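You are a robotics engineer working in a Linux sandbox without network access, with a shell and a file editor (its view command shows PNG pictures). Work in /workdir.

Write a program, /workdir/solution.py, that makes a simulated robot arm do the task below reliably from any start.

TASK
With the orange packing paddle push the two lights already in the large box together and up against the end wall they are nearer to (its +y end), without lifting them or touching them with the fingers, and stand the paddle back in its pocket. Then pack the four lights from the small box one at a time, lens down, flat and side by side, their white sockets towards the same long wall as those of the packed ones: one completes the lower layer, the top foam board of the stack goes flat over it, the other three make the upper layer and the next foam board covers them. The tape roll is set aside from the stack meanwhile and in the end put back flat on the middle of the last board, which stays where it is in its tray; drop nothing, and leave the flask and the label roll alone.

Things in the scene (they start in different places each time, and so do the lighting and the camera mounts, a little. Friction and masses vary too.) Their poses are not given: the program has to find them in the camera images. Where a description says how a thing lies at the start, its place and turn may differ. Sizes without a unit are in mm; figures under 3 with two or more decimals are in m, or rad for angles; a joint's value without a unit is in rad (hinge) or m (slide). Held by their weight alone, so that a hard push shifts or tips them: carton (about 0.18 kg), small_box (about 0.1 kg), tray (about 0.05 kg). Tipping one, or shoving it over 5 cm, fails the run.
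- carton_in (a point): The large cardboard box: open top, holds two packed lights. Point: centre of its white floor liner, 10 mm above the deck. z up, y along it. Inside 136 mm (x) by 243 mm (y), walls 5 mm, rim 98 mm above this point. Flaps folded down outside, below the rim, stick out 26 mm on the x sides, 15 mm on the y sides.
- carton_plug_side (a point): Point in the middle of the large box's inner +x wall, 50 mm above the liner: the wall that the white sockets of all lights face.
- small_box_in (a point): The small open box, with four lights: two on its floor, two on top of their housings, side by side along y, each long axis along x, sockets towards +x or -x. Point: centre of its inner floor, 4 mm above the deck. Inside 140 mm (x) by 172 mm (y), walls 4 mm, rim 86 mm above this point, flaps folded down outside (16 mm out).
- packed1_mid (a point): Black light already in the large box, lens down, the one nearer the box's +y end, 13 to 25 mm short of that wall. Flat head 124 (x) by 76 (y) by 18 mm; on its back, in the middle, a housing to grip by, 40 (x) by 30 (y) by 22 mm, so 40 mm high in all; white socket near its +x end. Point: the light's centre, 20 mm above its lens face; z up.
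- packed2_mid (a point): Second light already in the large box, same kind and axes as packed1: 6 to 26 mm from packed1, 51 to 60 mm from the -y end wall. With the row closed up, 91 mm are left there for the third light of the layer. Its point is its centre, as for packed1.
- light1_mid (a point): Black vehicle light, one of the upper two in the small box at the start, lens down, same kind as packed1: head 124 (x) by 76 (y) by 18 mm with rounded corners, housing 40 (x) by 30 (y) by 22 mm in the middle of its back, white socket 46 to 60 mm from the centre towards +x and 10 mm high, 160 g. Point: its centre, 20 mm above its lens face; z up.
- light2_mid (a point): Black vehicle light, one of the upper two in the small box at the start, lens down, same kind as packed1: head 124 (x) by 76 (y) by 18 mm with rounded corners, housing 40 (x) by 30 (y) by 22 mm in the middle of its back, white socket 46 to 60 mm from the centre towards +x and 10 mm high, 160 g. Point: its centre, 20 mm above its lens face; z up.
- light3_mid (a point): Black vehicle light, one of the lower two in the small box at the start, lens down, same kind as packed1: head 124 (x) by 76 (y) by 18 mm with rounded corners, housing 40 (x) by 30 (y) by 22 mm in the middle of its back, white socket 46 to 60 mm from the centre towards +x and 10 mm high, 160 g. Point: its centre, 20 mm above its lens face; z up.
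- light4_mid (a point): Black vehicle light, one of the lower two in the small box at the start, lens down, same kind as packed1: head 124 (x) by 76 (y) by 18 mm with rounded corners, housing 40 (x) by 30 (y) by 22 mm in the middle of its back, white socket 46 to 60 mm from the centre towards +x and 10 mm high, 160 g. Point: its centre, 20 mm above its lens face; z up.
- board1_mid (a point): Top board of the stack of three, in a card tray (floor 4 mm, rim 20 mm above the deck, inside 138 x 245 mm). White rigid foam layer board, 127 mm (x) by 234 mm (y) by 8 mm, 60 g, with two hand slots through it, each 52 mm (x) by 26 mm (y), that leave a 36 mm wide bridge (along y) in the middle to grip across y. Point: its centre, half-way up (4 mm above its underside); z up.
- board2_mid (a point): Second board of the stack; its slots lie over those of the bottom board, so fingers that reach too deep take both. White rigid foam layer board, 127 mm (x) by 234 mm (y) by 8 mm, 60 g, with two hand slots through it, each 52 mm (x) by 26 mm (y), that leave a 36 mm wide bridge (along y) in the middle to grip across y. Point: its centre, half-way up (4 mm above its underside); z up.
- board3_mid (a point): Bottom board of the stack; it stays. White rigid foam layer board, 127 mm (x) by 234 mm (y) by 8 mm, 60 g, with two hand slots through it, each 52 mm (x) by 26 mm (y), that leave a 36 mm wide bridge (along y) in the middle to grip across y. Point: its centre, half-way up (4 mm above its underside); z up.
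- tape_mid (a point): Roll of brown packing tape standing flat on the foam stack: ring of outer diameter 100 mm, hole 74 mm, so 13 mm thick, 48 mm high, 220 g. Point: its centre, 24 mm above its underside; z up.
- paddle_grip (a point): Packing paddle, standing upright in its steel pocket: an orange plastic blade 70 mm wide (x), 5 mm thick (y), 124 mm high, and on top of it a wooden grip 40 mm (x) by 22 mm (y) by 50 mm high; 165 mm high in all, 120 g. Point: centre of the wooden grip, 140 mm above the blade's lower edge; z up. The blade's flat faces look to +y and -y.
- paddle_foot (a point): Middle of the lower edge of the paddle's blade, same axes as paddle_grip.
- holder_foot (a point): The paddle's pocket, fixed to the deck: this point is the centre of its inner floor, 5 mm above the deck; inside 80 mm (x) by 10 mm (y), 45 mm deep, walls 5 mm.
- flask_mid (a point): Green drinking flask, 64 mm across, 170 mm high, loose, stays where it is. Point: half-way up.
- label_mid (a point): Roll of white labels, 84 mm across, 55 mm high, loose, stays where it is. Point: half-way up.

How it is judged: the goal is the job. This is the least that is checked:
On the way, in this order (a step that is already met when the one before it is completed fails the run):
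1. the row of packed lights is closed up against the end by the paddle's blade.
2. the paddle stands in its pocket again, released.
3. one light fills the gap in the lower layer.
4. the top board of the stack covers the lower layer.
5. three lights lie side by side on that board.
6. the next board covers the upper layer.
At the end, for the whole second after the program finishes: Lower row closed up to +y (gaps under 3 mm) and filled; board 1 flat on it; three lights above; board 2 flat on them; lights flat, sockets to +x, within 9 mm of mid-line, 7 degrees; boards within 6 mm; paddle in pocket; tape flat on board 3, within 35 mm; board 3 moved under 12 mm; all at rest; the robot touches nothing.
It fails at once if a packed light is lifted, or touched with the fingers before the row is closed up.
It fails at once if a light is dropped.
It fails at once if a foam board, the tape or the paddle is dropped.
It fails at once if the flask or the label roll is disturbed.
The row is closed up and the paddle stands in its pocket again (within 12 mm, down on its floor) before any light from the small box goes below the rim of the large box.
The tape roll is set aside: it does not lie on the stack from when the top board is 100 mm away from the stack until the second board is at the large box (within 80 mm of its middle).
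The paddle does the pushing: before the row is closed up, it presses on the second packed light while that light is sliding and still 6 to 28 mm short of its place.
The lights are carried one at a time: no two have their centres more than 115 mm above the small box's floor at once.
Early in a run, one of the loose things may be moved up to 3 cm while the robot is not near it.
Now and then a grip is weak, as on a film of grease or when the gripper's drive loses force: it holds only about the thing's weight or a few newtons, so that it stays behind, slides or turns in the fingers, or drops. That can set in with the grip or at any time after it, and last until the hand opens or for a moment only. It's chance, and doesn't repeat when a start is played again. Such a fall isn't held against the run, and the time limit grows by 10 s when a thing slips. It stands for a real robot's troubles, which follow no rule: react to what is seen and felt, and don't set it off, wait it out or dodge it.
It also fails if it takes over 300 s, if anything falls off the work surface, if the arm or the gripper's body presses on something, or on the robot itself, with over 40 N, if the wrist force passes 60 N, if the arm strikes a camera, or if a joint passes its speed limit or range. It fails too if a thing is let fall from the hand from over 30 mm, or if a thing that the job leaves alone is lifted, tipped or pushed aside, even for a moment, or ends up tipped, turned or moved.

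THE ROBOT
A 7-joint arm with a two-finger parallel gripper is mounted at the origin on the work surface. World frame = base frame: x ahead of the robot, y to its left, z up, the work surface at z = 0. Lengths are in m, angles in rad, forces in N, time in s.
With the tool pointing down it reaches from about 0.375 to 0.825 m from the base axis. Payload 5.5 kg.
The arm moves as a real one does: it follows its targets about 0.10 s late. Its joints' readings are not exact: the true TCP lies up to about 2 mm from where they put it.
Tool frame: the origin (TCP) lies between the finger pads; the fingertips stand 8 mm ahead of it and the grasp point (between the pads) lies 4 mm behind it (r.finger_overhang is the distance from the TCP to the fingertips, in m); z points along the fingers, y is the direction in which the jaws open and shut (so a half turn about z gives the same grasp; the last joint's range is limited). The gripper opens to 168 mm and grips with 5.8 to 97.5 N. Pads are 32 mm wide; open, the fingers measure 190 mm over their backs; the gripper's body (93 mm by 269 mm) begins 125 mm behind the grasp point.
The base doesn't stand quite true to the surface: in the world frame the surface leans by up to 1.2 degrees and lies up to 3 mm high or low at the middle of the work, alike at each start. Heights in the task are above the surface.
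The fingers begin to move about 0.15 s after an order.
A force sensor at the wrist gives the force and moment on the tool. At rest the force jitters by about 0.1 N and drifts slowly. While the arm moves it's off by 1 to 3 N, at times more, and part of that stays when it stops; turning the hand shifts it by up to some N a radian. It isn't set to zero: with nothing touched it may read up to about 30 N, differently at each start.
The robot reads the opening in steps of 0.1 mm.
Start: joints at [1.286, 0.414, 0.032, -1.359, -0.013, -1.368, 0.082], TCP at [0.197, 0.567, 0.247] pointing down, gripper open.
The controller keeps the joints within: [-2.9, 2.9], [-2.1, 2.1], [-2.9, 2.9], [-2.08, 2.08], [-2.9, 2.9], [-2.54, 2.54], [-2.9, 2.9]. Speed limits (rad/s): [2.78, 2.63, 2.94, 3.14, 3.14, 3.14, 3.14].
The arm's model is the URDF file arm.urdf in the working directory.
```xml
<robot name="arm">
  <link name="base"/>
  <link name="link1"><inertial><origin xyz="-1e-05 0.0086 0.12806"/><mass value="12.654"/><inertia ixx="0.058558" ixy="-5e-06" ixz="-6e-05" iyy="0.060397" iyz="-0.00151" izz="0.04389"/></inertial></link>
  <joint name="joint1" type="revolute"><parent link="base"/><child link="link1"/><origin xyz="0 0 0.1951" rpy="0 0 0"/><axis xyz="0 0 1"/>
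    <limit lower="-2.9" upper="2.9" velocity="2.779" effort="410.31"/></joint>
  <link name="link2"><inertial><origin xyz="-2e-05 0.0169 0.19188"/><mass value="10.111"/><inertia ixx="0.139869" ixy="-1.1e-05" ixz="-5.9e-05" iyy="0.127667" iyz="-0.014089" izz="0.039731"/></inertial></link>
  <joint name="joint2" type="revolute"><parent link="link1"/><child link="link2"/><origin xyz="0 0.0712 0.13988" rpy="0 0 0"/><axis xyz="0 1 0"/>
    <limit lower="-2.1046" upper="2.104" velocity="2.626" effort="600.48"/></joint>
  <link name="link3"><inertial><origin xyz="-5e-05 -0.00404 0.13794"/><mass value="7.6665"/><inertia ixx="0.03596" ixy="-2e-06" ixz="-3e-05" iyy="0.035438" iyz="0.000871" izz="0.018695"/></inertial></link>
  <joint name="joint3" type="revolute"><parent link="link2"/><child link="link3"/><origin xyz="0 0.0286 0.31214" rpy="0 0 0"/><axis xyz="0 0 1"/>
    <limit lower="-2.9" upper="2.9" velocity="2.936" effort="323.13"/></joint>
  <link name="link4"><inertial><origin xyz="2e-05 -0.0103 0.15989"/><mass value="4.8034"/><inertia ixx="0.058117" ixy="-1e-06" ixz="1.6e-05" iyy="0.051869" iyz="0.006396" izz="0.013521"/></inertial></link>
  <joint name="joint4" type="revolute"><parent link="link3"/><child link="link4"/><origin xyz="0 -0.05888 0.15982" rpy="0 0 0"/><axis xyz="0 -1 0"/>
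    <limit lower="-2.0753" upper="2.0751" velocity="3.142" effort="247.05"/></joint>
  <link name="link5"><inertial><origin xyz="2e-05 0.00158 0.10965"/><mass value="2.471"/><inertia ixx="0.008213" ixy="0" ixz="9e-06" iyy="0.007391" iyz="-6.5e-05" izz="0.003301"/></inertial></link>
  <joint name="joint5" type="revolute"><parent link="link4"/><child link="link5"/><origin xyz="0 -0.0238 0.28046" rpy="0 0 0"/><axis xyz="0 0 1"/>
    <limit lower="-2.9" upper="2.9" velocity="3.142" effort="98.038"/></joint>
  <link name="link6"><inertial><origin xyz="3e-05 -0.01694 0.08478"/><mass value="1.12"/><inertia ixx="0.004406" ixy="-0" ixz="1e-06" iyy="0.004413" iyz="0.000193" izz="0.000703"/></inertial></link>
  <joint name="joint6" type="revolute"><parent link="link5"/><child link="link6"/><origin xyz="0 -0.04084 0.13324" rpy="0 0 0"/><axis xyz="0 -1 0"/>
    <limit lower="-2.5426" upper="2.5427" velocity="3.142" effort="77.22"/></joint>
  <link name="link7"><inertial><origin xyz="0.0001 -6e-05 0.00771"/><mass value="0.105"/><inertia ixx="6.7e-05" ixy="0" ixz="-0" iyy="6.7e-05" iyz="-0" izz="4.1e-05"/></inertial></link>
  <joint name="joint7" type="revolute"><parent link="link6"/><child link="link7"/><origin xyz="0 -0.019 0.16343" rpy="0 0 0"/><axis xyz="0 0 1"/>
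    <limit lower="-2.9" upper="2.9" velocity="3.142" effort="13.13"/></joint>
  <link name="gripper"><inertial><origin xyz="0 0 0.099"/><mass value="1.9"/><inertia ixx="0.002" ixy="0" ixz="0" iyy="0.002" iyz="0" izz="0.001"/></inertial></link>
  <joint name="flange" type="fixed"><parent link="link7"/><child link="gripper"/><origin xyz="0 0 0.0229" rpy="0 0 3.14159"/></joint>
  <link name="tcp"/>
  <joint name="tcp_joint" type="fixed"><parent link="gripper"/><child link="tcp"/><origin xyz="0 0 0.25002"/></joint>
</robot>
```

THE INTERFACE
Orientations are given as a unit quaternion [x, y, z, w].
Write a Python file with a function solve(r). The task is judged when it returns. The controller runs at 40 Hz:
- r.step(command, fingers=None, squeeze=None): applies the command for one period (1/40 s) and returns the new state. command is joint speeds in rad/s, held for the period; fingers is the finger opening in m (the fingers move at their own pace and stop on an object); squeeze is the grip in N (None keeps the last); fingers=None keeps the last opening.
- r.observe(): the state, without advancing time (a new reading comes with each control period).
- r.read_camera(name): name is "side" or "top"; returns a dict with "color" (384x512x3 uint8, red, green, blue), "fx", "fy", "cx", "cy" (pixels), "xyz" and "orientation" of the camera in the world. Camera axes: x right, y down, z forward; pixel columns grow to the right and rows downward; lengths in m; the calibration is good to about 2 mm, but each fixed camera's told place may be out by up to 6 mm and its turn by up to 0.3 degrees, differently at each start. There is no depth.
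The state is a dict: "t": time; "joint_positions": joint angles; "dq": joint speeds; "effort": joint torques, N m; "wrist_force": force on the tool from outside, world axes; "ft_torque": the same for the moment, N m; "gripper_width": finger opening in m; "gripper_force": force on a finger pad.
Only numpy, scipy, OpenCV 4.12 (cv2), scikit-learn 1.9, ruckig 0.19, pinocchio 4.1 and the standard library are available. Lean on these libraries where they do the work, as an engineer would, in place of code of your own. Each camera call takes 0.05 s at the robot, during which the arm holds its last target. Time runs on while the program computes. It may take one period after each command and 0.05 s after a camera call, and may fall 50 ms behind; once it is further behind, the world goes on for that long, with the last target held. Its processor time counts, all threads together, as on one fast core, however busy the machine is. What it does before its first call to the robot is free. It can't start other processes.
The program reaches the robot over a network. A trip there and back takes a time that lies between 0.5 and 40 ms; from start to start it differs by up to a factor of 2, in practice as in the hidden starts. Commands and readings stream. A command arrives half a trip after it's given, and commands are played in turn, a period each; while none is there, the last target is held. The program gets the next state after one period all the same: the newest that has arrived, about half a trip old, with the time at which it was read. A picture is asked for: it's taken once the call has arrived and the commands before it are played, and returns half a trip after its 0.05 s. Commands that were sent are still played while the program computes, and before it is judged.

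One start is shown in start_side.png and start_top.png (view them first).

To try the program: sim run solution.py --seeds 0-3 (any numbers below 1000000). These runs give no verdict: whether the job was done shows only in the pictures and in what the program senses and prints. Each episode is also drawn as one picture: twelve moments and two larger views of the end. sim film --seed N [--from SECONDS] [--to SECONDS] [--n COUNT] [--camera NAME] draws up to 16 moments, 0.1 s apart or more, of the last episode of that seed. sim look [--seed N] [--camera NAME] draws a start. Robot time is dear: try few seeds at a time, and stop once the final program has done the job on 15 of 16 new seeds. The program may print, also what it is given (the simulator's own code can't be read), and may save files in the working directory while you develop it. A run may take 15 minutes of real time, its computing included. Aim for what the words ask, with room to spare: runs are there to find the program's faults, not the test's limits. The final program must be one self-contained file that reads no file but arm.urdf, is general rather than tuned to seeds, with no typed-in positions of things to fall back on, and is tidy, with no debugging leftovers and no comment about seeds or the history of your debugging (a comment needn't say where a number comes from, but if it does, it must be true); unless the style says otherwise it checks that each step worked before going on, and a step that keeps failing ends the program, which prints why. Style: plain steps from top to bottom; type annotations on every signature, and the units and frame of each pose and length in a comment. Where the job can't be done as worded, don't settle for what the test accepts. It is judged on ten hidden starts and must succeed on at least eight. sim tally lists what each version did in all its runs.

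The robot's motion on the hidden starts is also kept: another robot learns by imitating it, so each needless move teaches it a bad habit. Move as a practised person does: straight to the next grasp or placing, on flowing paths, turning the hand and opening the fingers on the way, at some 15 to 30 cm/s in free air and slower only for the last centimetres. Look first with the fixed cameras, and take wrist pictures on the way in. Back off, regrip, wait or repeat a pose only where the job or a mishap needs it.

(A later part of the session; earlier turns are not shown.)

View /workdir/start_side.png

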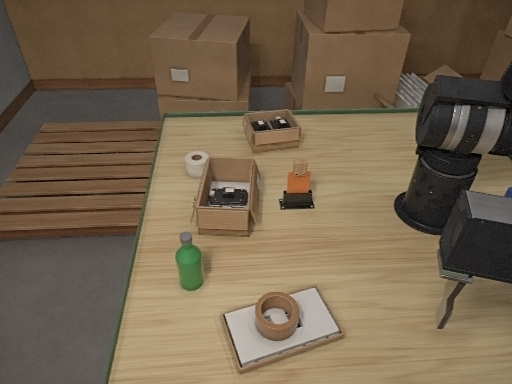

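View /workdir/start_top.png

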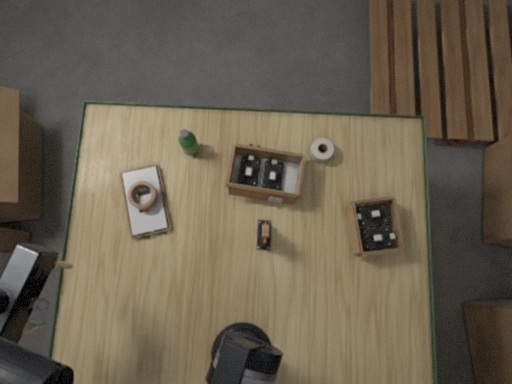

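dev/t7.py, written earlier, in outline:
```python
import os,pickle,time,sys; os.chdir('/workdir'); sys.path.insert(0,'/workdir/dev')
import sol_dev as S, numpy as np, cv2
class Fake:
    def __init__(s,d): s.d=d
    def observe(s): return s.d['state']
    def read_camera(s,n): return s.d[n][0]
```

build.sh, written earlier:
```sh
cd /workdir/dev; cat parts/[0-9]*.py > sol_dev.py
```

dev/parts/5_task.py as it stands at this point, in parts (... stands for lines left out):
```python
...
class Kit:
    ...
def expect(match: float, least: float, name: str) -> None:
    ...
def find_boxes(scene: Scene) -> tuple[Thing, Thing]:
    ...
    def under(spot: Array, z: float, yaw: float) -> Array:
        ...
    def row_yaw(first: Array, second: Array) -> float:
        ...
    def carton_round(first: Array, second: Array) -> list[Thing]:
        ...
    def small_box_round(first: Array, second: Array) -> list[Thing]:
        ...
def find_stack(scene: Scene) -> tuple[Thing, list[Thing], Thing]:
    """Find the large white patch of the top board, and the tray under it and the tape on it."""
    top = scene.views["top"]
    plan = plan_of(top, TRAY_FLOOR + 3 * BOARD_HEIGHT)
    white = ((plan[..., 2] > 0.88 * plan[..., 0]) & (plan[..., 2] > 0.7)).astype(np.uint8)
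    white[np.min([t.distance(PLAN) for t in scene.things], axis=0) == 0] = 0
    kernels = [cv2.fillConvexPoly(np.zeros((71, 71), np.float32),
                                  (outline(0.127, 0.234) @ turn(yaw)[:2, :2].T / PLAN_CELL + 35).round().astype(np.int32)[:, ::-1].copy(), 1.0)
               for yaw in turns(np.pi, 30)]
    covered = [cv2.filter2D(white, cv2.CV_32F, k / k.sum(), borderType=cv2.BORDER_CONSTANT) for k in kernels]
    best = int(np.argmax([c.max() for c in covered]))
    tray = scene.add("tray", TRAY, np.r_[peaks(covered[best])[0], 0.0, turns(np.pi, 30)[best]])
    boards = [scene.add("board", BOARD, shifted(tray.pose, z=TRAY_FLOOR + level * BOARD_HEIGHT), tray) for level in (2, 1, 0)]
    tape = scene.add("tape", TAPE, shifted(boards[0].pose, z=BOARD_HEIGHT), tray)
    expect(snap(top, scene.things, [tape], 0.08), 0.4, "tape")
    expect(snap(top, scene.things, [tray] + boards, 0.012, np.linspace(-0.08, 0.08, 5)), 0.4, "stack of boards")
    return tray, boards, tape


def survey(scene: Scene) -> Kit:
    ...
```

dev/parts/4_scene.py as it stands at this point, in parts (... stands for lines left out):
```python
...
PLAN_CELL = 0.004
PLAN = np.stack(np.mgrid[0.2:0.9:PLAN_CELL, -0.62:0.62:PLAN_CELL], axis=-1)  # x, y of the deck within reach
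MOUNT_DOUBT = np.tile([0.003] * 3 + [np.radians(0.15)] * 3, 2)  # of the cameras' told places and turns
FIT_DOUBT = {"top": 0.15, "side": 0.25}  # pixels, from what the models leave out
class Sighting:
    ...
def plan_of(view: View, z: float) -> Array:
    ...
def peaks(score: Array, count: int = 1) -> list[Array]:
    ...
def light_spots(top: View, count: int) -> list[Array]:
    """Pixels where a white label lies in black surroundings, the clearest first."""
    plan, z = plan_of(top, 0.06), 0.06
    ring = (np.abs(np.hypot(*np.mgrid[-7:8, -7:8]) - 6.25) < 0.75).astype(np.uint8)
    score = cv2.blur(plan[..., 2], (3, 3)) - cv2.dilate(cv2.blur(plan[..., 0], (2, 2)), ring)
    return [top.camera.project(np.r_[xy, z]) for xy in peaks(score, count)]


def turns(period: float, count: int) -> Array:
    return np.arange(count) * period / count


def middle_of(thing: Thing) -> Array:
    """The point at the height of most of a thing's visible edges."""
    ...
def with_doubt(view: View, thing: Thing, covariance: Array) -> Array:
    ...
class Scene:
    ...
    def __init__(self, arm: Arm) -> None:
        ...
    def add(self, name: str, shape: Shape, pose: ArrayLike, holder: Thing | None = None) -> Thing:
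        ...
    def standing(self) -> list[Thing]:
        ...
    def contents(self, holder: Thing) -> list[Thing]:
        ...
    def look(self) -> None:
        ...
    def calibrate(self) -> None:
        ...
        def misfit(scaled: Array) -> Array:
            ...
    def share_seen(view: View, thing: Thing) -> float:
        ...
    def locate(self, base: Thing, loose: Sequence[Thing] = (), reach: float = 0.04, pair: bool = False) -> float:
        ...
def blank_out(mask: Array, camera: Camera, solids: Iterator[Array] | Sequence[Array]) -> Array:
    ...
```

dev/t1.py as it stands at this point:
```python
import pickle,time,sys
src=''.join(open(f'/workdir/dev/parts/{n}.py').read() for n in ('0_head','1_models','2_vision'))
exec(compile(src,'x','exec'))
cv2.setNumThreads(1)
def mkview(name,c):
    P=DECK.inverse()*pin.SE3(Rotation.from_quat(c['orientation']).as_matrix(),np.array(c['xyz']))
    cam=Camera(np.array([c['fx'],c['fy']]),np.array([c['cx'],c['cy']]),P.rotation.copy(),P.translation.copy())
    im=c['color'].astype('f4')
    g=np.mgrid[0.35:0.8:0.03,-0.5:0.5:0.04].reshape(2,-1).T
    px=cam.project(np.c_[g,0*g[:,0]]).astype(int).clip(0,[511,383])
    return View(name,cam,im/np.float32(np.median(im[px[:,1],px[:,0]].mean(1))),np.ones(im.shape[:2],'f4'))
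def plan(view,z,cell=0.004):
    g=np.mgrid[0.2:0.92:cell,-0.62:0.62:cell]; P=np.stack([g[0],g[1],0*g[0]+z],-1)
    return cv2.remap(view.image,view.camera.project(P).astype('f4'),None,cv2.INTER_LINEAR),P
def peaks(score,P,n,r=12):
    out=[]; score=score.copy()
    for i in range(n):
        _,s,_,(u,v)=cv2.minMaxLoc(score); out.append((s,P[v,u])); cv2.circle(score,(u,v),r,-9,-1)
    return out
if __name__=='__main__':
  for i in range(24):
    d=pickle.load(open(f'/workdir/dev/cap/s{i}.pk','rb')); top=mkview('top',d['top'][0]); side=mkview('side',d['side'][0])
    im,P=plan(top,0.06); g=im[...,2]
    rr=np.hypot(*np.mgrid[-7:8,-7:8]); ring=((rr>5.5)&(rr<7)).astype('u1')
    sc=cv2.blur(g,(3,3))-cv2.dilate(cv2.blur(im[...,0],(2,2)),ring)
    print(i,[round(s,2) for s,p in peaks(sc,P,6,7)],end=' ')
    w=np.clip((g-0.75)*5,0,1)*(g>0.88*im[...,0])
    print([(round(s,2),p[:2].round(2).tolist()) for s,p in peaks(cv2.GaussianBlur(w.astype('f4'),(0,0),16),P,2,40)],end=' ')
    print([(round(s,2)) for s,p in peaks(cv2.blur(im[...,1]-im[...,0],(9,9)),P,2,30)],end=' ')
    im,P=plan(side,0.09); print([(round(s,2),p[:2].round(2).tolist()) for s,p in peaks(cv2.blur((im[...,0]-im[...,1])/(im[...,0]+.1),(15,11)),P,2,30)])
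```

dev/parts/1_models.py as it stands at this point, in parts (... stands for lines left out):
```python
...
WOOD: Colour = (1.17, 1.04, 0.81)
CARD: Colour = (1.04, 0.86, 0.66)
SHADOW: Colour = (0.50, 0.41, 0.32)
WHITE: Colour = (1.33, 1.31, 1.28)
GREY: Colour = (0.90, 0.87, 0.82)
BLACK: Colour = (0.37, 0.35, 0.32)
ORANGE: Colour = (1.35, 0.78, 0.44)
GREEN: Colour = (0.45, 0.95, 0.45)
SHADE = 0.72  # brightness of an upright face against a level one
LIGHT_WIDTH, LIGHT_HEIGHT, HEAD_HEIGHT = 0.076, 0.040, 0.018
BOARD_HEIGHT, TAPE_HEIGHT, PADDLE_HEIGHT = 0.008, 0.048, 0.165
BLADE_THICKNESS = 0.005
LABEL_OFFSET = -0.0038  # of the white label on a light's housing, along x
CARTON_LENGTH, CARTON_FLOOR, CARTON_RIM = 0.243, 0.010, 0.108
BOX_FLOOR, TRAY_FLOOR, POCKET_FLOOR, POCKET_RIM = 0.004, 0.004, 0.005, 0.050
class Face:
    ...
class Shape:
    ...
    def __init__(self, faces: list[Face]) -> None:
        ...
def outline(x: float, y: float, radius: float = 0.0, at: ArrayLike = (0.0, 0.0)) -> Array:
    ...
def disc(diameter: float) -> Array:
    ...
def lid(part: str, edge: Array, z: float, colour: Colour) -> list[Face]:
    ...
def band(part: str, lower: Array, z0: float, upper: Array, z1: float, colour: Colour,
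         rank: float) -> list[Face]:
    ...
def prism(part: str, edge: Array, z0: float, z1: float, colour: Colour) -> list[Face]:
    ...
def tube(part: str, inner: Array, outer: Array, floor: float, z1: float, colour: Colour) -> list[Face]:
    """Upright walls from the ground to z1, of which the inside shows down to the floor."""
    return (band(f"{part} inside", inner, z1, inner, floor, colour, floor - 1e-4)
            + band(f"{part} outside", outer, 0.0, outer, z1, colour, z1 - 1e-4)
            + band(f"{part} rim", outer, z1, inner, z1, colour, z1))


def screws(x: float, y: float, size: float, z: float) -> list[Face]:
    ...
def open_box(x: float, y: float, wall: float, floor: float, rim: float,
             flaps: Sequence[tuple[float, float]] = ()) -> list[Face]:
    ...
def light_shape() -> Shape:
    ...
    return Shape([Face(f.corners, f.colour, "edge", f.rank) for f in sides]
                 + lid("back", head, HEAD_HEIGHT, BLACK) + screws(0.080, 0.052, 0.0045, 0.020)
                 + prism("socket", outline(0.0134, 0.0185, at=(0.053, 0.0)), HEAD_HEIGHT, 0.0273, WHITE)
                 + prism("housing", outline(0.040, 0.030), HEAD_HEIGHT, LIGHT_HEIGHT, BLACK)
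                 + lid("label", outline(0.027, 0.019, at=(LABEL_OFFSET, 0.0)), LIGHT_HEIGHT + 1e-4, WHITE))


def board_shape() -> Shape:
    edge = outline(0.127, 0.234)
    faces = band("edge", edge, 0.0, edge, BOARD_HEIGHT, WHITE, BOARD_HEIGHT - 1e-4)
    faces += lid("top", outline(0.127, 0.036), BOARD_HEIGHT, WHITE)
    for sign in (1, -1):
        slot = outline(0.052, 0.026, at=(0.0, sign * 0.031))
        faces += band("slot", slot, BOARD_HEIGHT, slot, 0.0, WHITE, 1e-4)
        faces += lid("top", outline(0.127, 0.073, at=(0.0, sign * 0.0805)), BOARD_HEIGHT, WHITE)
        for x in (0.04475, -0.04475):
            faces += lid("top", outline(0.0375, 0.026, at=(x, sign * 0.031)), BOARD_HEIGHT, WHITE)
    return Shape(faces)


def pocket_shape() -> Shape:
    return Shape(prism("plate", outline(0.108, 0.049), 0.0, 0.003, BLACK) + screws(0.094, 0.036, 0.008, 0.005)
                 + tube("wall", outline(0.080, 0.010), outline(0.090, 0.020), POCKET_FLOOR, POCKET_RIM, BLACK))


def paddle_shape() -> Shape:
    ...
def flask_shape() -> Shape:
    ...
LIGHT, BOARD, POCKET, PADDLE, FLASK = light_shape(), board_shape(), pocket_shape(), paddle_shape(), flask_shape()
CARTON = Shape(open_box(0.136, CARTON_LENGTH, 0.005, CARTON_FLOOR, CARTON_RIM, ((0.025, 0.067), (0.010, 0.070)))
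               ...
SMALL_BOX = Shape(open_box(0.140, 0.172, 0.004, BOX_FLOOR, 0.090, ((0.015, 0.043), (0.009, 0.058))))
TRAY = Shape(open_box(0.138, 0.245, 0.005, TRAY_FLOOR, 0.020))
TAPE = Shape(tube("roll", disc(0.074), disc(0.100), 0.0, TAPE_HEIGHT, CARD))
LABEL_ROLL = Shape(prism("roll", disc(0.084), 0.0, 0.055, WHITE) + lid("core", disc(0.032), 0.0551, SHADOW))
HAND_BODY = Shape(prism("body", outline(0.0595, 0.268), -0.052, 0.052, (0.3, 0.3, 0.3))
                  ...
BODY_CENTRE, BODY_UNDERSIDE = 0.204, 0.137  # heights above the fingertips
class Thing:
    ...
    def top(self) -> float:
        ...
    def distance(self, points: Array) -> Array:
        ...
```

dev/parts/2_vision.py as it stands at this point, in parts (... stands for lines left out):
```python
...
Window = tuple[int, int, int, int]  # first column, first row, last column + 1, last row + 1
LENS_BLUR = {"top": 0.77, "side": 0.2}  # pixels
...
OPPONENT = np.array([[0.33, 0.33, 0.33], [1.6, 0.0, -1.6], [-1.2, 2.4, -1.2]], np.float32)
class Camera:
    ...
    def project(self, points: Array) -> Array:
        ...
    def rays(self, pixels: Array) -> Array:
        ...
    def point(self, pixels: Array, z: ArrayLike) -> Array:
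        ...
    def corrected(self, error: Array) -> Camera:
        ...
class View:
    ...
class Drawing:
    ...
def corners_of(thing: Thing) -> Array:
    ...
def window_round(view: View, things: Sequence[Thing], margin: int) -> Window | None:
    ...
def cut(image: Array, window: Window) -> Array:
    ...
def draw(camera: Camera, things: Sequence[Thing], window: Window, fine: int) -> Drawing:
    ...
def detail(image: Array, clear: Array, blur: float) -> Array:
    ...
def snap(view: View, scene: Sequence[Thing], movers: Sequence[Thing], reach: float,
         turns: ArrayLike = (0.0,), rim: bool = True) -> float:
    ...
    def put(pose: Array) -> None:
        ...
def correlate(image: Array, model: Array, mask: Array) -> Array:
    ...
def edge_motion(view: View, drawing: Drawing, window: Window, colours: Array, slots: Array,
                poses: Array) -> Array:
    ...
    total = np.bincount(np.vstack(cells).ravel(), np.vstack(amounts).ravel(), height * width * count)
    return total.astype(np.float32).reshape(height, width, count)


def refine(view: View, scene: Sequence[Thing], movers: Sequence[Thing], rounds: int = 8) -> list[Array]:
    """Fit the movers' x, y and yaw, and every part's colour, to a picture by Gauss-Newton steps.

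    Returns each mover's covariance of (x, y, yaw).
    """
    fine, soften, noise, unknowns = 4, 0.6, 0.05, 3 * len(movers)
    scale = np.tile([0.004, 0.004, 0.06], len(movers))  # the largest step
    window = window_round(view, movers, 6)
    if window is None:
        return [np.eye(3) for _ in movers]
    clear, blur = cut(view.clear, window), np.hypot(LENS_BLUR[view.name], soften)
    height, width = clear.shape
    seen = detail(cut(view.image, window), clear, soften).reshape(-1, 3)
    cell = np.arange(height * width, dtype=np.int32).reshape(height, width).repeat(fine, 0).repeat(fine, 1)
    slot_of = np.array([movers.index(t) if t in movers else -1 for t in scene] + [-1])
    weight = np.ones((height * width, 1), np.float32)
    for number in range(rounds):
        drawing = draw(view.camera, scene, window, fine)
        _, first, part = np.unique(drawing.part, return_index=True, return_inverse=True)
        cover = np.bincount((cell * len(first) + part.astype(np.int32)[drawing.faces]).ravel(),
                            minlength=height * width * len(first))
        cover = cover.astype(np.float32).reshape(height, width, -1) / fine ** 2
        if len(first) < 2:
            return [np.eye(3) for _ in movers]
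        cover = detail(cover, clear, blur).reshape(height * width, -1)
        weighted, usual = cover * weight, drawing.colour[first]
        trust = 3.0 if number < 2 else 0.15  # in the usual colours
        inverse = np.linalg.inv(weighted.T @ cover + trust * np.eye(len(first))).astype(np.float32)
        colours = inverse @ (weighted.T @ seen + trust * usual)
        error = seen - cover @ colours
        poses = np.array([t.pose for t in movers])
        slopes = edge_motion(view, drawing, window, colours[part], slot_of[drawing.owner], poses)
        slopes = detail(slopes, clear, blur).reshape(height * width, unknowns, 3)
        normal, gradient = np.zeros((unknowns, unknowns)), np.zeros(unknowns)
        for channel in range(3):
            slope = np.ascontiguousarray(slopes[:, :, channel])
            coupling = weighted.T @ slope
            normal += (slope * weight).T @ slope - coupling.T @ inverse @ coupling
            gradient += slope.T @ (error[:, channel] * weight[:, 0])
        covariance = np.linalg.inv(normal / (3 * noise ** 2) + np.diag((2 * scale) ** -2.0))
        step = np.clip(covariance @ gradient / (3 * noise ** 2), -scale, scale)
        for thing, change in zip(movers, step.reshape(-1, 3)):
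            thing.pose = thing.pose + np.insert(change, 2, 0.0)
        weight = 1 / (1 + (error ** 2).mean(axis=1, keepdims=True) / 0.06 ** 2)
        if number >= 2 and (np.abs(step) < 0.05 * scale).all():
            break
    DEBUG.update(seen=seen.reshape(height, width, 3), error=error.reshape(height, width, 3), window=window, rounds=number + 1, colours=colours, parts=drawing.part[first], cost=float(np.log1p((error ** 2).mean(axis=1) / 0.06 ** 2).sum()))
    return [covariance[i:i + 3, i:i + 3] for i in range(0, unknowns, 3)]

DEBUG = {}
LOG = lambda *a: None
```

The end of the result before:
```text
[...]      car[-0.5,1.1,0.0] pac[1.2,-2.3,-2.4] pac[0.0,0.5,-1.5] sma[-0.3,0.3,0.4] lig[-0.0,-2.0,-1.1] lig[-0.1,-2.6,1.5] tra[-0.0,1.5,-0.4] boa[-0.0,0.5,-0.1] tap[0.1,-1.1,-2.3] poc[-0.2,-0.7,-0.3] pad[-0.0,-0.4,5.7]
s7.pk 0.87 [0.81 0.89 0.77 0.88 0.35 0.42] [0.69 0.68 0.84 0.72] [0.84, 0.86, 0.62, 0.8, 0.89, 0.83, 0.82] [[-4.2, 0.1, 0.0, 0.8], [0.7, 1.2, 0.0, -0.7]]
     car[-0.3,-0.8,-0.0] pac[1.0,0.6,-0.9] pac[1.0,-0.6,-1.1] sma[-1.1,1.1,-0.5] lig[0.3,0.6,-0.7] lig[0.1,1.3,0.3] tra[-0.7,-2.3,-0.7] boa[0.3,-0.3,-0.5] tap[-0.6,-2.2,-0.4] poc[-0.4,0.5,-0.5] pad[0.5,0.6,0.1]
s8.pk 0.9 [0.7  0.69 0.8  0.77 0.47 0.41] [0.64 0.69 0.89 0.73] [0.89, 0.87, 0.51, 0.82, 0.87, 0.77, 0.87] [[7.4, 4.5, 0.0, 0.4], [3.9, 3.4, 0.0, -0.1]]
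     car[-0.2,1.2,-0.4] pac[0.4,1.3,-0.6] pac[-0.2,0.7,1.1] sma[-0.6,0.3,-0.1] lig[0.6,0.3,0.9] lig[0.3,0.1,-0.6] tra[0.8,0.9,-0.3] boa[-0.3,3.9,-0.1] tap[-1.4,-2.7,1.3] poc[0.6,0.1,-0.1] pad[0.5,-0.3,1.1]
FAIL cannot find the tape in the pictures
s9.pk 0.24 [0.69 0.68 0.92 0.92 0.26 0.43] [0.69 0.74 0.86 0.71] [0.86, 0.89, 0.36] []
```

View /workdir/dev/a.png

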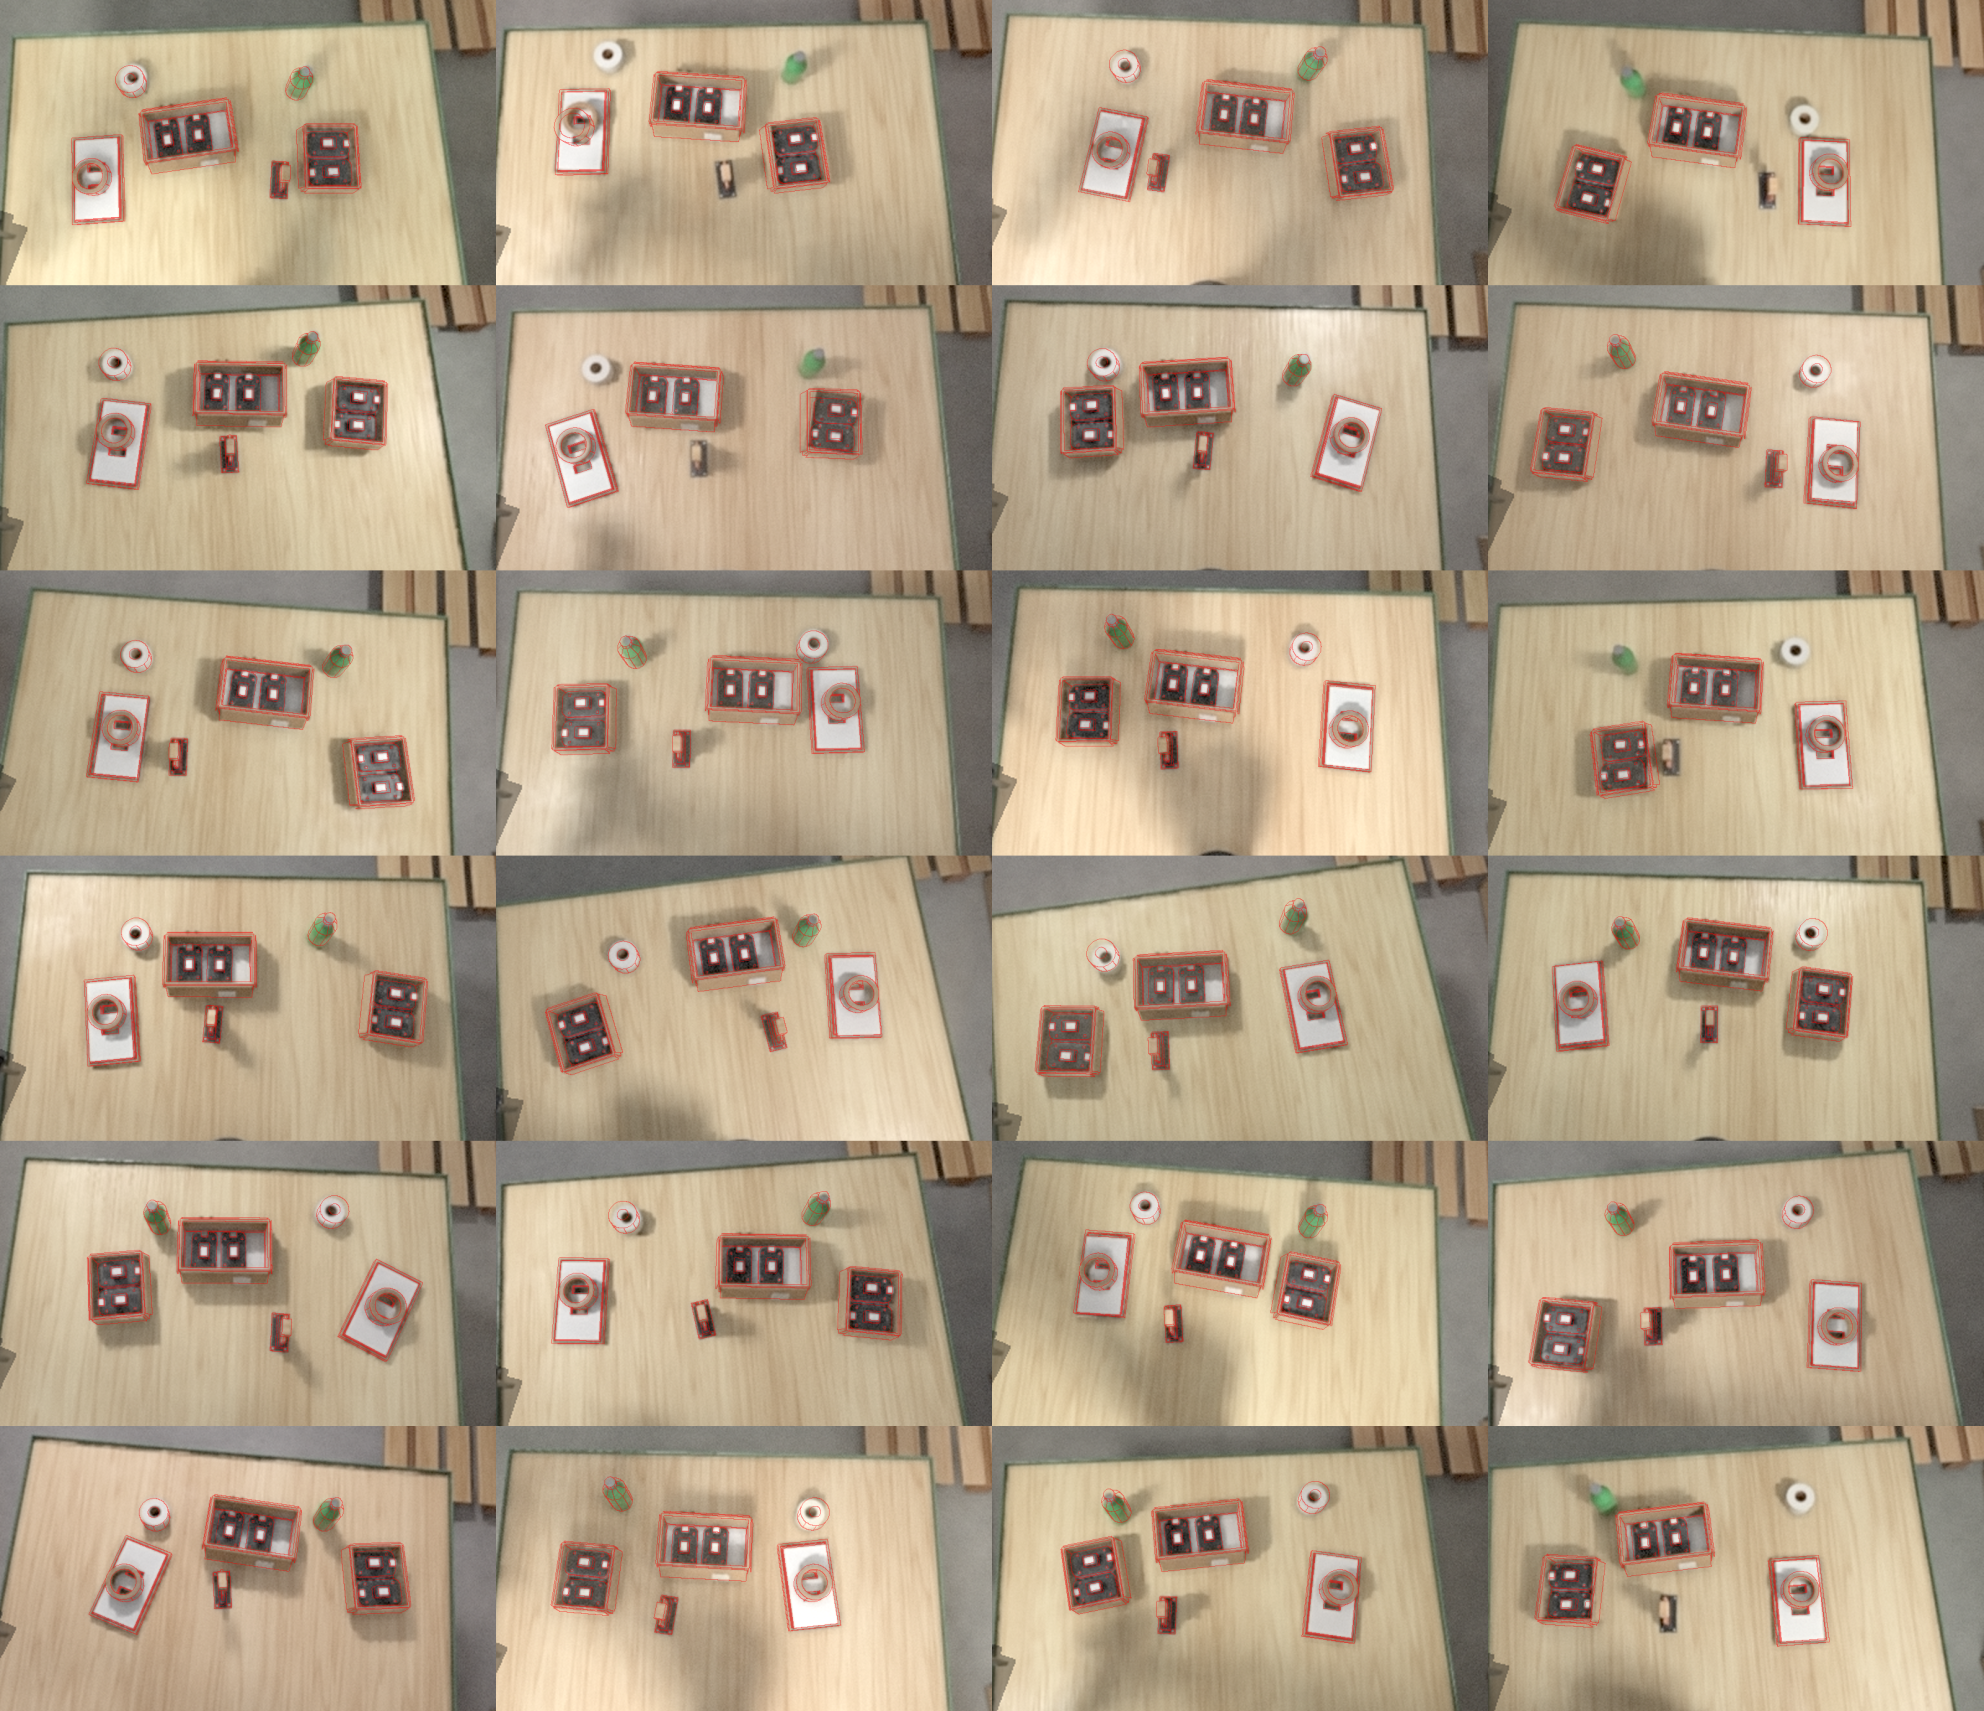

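```bash
cd /workdir/dev; python - <<'E'
s=open('parts/5_task.py').read()
s=s.replace('''    tape = scene.add("tape", TAPE, shifted(boards[0].pose, z=BOARD_HEIGHT), tray)
    expect(snap(top, scene.things, [tape], 0.08), 0.4, "tape")
''','''    z = boards[0].top
    tape = scene.add("tape", TAPE, np.r_[tape_spot(top, z, tray.distance(PLAN) == 0), z, tray.pose[3]], tray)
''').replace('[tray] + boards, 0.012','[tray, tape] + boards, 0.008')
open('parts/5_task.py','w').write(s)
s=open('parts/4_scene.py').read()
s=s.replace('''def turns(''','''def tape_spot(top: View, z: float, allowed: Array) -> Array:
    """The x, y, among the allowed cells of the plan, of a brown ring whose underside is at height z."""
    plan = plan_of(top, z + TAPE_HEIGHT)
    radius = np.hypot(*np.mgrid[-16:17, -16:17]) * PLAN_CELL
    ring, beside = np.abs(radius - 0.0435) < 0.005, np.abs(np.abs(radius - 0.0435) - 0.016) < 0.005
    brown = np.minimum((plan[..., 0] - plan[..., 1]) / (plan[..., 0] + 0.1), 0.2)
    return peaks(np.where(allowed, cv2.filter2D(brown, -1, ring / ring.sum() - 0.5 * beside / beside.sum()), -1.0))[0]


def turns(''')
open('parts/4_scene.py','w').write(s)
E
sh build.sh; cat > t8.py <<'E'
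from t7 import *
def panel(view,scene,size=300):
    D=S.DEBUG; w=D['window']; dr=S.draw(view.camera,scene,w,8); im=cv2.resize((np.clip(S.cut(view.image,w)/1.8,0,1)**.9*255).astype('u1')[...,::-1],None,fx=8,fy=8,interpolation=cv2.INTER_CUBIC)
    p=dr.part[dr.faces]; e=np.zeros(p.shape,bool); e[:-1]|=p[:-1]!=p[1:]; e[:,:-1]|=p[:,:-1]!=p[:,1:]
    o=im.copy(); o[e]=(0,0,255)
    er=cv2.resize(np.clip(128+D['error']*500,0,255).astype('u1')[...,::-1],None,fx=8,fy=8,interpolation=cv2.INTER_NEAREST)
    out=[]
    for x in (o,er):
        f=size/max(x.shape[:2]); x=cv2.resize(x,None,fx=f,fy=f,interpolation=cv2.INTER_AREA if f<1 else cv2.INTER_LINEAR); y=np.zeros((size,size,3),'u1'); y[:x.shape[0],:x.shape[1]]=x[:size,:size]; out.append(y)
    return np.vstack(out)
if __name__=='__main__':
  P=[]
  for i,c in ((4,'side'),(8,'side'),(4,'top')):
    sc=S.Scene(S.Arm(Fake(pickle.load(open(f'dev/cap/s{i}.pk','rb'))))); k=S.survey(sc)
    S.refine(sc.views[c],sc.things,[k.tray,k.boards[0],k.tape]); P.append(panel(sc.views[c],sc.things,660))
  cv2.imwrite('dev/b.png',np.hstack(P))
E
OMP_NUM_THREADS=1 python t7.py | grep -o "FAIL.*\|tra\[.*poc"; python t8.py
```

View /workdir/dev/b.png

```text
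tra[-0.8,0.1,-0.5] boa[-0.4,-1.2,0.3] tap[0.3,-2.8,-1.9] poc
tra[1.0,0.2,0.9] boa[1.4,1.0,0.0] tap[0.5,-0.8,-0.2] poc
tra[0.4,-0.1,0.2] boa[-0.6,1.6,-0.0] tap[-0.6,-0.4,-0.9] poc
tra[-3.7,-1.6,-0.5] boa[1.0,3.0,0.1] tap[0.0,-1.7,-2.8] poc
tra[0.9,-2.1,-0.2] boa[-0.8,1.1,0.1] tap[0.1,-2.9,-8.3] poc
tra[0.8,3.4,0.1] boa[-0.2,0.3,-0.2] tap[0.7,-1.0,-5.5] poc
tra[1.0,-2.2,-0.5] boa[-0.8,1.8,0.1] tap[1.9,-1.0,-0.7] poc
tra[4.3,-5.4,1.2] boa[0.0,0.9,-0.3] tap[0.1,-1.0,-10.4] poc
tra[-0.1,1.4,0.6] boa[-1.5,1.4,0.2] tap[-1.9,-3.5,-7.1] poc
tra[2.1,-1.1,-1.4] boa[0.1,0.6,0.2] tap[0.4,-2.0,-4.2] poc
tra[-4.7,-2.6,-0.5] boa[0.7,0.9,-0.1] tap[-0.0,-0.5,-4.6] poc
tra[0.2,0.3,-1.2] boa[-0.4,1.6,-0.0] tap[0.0,2.9,-9.5] poc
tra[-0.9,1.1,-0.2] boa[-0.2,0.7,-0.3] tap[4.9,4.3,7.4] poc
tra[-1.8,-0.9,-1.4] boa[0.1,1.6,-0.2] tap[-0.6,-2.4,-6.1] poc
tra[-0.4,-0.2,0.3] boa[-0.5,2.5,0.1] tap[0.7,-0.4,-0.9] poc
tra[-1.9,-4.1,0.9] boa[0.9,2.6,0.0] tap[1.7,-1.0,0.6] poc
tra[-0.0,-1.0,-1.0] boa[0.6,4.6,-0.4] tap[0.2,-1.1,-4.7] poc
tra[0.4,-2.1,0.0] boa[1.0,0.2,-0.2] tap[-1.4,-0.5,-5.8] poc
tra[-5.1,0.3,1.2] boa[-0.1,2.2,0.2] tap[0.7,-2.0,-2.5] poc
tra[0.9,0.5,-0.5] boa[-0.5,1.6,-0.1] tap[0.7,1.0,-9.8] poc
tra[0.1,1.6,-0.4] boa[-0.1,0.6,-0.2] tap[0.0,-1.2,-2.2] poc
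tra[-0.6,-2.4,-0.7] boa[0.4,-0.2,-0.5] tap[-0.5,-2.2,-0.4] poc
tra[0.7,0.8,-0.3] boa[-0.3,3.9,-0.1] tap[-0.9,-2.5,-11.3] poc
tra[2.4,1.4,1.3] boa[-0.5,-0.1,0.5] tap[-0.9,-3.6,-10.8] poc
```

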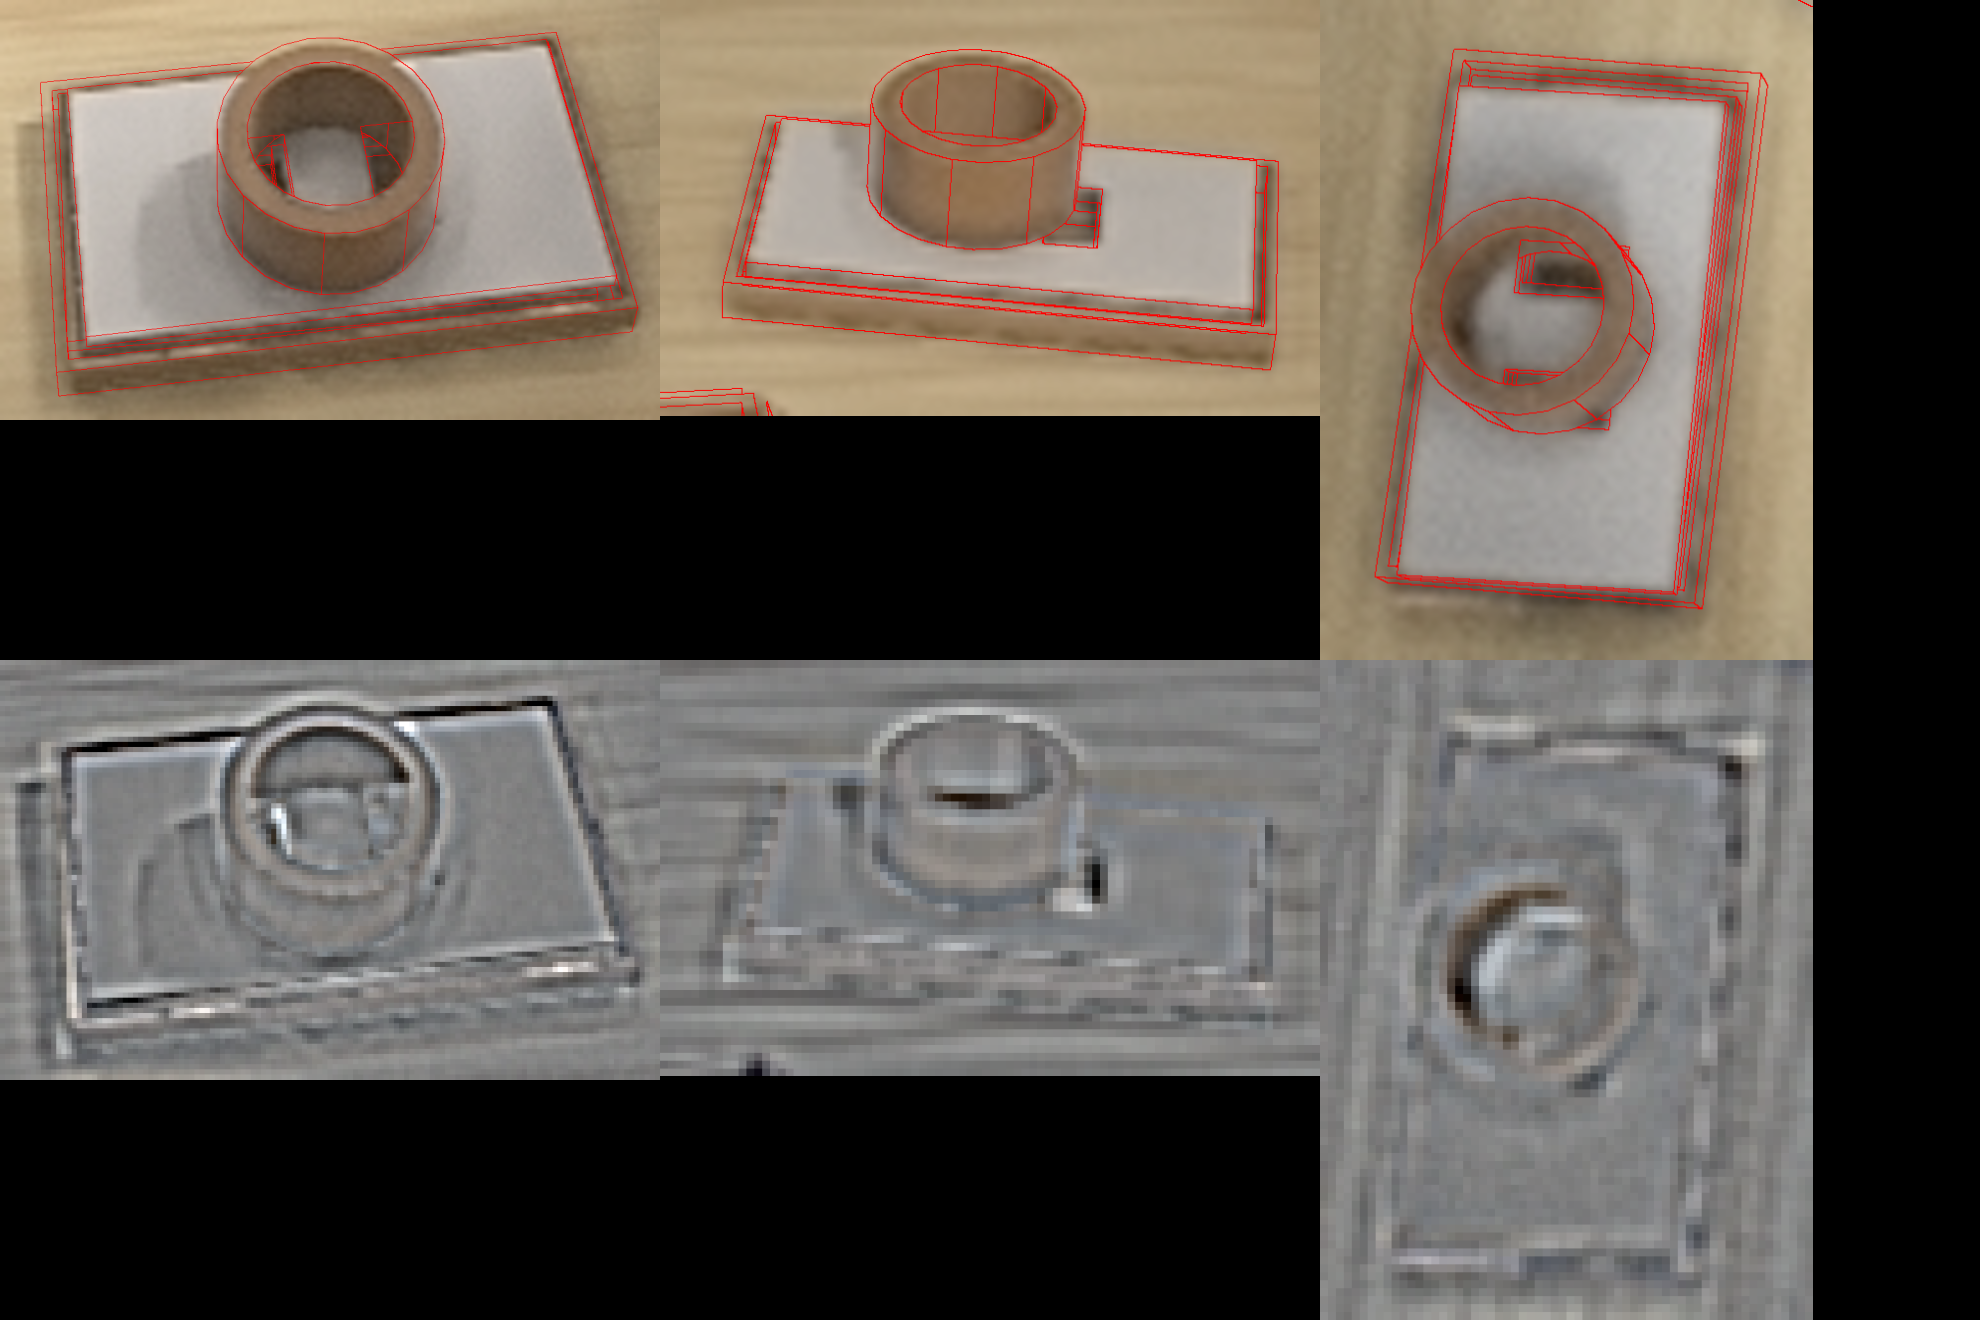

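```bash
cd /workdir/dev; python - <<'E'
s=open('parts/1_models.py').read()
s=s.replace("colour, floor - 1e-4)","colour, floor + 1e-4)")
s=s.replace('''def board_shape() -> Shape:
    edge = outline(0.127, 0.234)''','''def board_shape(x=.127, y=.234, sx=.052, sy=.026) -> Shape:
    edge = outline(x, y)''')
i=s.index('    faces += lid("top", outline(0.127, 0.036)'); j=s.index('def pocket_shape')
s=s[:i]+'''    near, far = 0.031 - sy / 2, 0.031 + sy / 2
    faces += lid("top", outline(x, 2 * near), BOARD_HEIGHT, WHITE)
    for sign in (1, -1):
        slot = outline(sx, sy, at=(0.0, sign * 0.031))
        faces += band("slot", slot, BOARD_HEIGHT, slot, 0.0, WHITE, 2e-4)
        faces += lid("top", outline(x, y / 2 - far, at=(0.0, sign * (y / 2 + far) / 2)), BOARD_HEIGHT, WHITE)
        for side in (1, -1):
            faces += lid("top", outline((x - sx) / 2, sy, at=(side * (x + sx) / 4, sign * 0.031)), BOARD_HEIGHT, WHITE)
    return Shape(faces)


'''+s[j:]
open('parts/1_models.py','w').write(s)
s=open('parts/2_vision.py').read()
s=s.replace('''    slot_of = np.array([movers.index(t) if t in movers else -1 for t in scene] + [-1])
''','''    riders = {t: relative(t.pose, t.holder.pose) for t in scene if t not in movers and t.holder in movers}
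    leaders = [t.holder if t in riders else t for t in scene]
    slot_of = np.array([movers.index(t) if t in movers else -1 for t in leaders] + [-1])
''').replace('''np.insert(change, 2, 0.0)
''','''np.insert(change, 2, 0.0)
        for thing, offset in riders.items():
            thing.pose = shifted(thing.holder.pose, *offset)
''').replace("    Returns each mover's cov","    Contents that are not movers themselves go with their holder.\n    Returns each mover's cov")
open('parts/2_vision.py','w').write(s)
E
sh build.sh; cat > t9.py <<'E'
from t7 import *
from multiprocessing import Pool
SC=[]
for i in range(24):
    sc=S.Scene(S.Arm(Fake(pickle.load(open(f'dev/cap/s{i}.pk','rb'))))); k=S.survey(sc); sc.locate(k.tray,[k.boards[0],k.tape],.015); SC.append((sc,k,[t.pose.copy() for t in sc.things],{c:S.window_round(sc.views[c],[k.tray,k.tape],6) for c in sc.views}))
def one(a):
    i,p=a; sc,k,P,W=SC[i]; B=S.board_shape(p['x'],p['y'],p['sx'],p['sy'])
    for b in k.boards: b.shape=B
    k.tray.shape=S.Shape(S.open_box(p['tx'],p['ty'],p['tw'],.004,p['th'])); k.tape.shape=S.Shape(S.tube("roll", S.disc(p['ti']), S.disc(p['to']), 0.0, p['tz'], S.CARD))
    c=0; res=[]
    for n,v in sc.views.items():
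        for t,q in zip(sc.things,P): t.pose=q.copy()
        S.window_round=lambda *a:W[n]; mv=[k.tray,k.boards[0],k.tape]; S.refine(v,sc.things,mv,6); c+=S.DEBUG['cost']; res.append([t.pose.copy() for t in mv])
    return c,(np.array(res[1])-res[0])[:,[0,1,3]]*[1e3,1e3,57.3],S.relative(res[0][1],res[0][0])*1e3
if __name__=='__main__':
    p=dict(x=.126,y=.233,sx=.052,sy=.026,tx=.138,ty=.245,tw=.004,th=.02,ti=.074,to=.1,tz=.048); pool=Pool(4); run=lambda p:pool.map(one,[(i,p) for i in range(24)]); cost=lambda p:sum(r[0] for r in run(p))
    for it in range(3):
        for k in p:
            h=.001; c=[cost({**p,k:p[k]+d*h}) for d in(-1,0,1)]; den=c[0]-2*c[1]+c[2]; p[k]+=h*(np.clip((c[0]-c[2])/2/den,-1.5,1.5) if den>0 else (-1 if c[0]<c[2] else 1))
        R=run(p); G=np.array([r[1] for r in R]); print({k:round(float(v),4) for k,v in p.items()},c[1]); print(G.mean(0).round(2).tolist(),G.std(0).round(2).tolist(),np.std([r[2] for r in R],0).round(1),flush=True)
E
OMP_NUM_THREADS=1 python t9.py
```

```text
{'x': 0.1264, 'y': 0.2345, 'sx': 0.0525, 'sy': 0.0266, 'tx': 0.1395, 'ty': 0.246, 'tw': 0.0045, 'th': 0.0189, 'ti': 0.0725, 'to': 0.0985, 'tz': 0.0473} 74708.31127929688
[[-0.71, -0.54, -0.12], [-0.16, 1.3, -0.02], [0.14, -0.66, -0.4]] [[1.15, 1.44, 0.62], [0.47, 1.1, 0.21], [0.83, 0.89, 5.07]] [2.5 2.2 0.  8. ]
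{'x': 0.1265, 'y': 0.234, 'sx': 0.0528, 'sy': 0.0269, 'tx': 0.1402, 'ty': 0.2474, 'tw': 0.0047, 'th': 0.0185, 'ti': 0.0723, 'to': 0.098, 'tz': 0.0476} 74055.76550292969
[[-0.63, -1.09, -0.14], [-0.29, 1.15, 0.0], [0.2, -0.35, -0.27]] [[1.24, 1.56, 0.61], [0.64, 1.09, 0.22], [0.83, 0.83, 5.63]] [2.4 2.7 0.  7.5]
{'x': 0.1266, 'y': 0.2338, 'sx': 0.0518, 'sy': 0.0267, 'tx': 0.1412, 'ty': 0.248, 'tw': 0.0045, 'th': 0.0188, 'ti': 0.0723, 'to': 0.0979, 'tz': 0.0475} 73977.4916381836
[[-0.64, -1.25, -0.12], [-0.35, 1.13, 0.0], [0.2, -0.33, -0.46]] [[1.3, 1.65, 0.56], [0.67, 1.07, 0.22], [0.84, 0.82, 5.33]] [2.4 2.8 0.  7.3]
```

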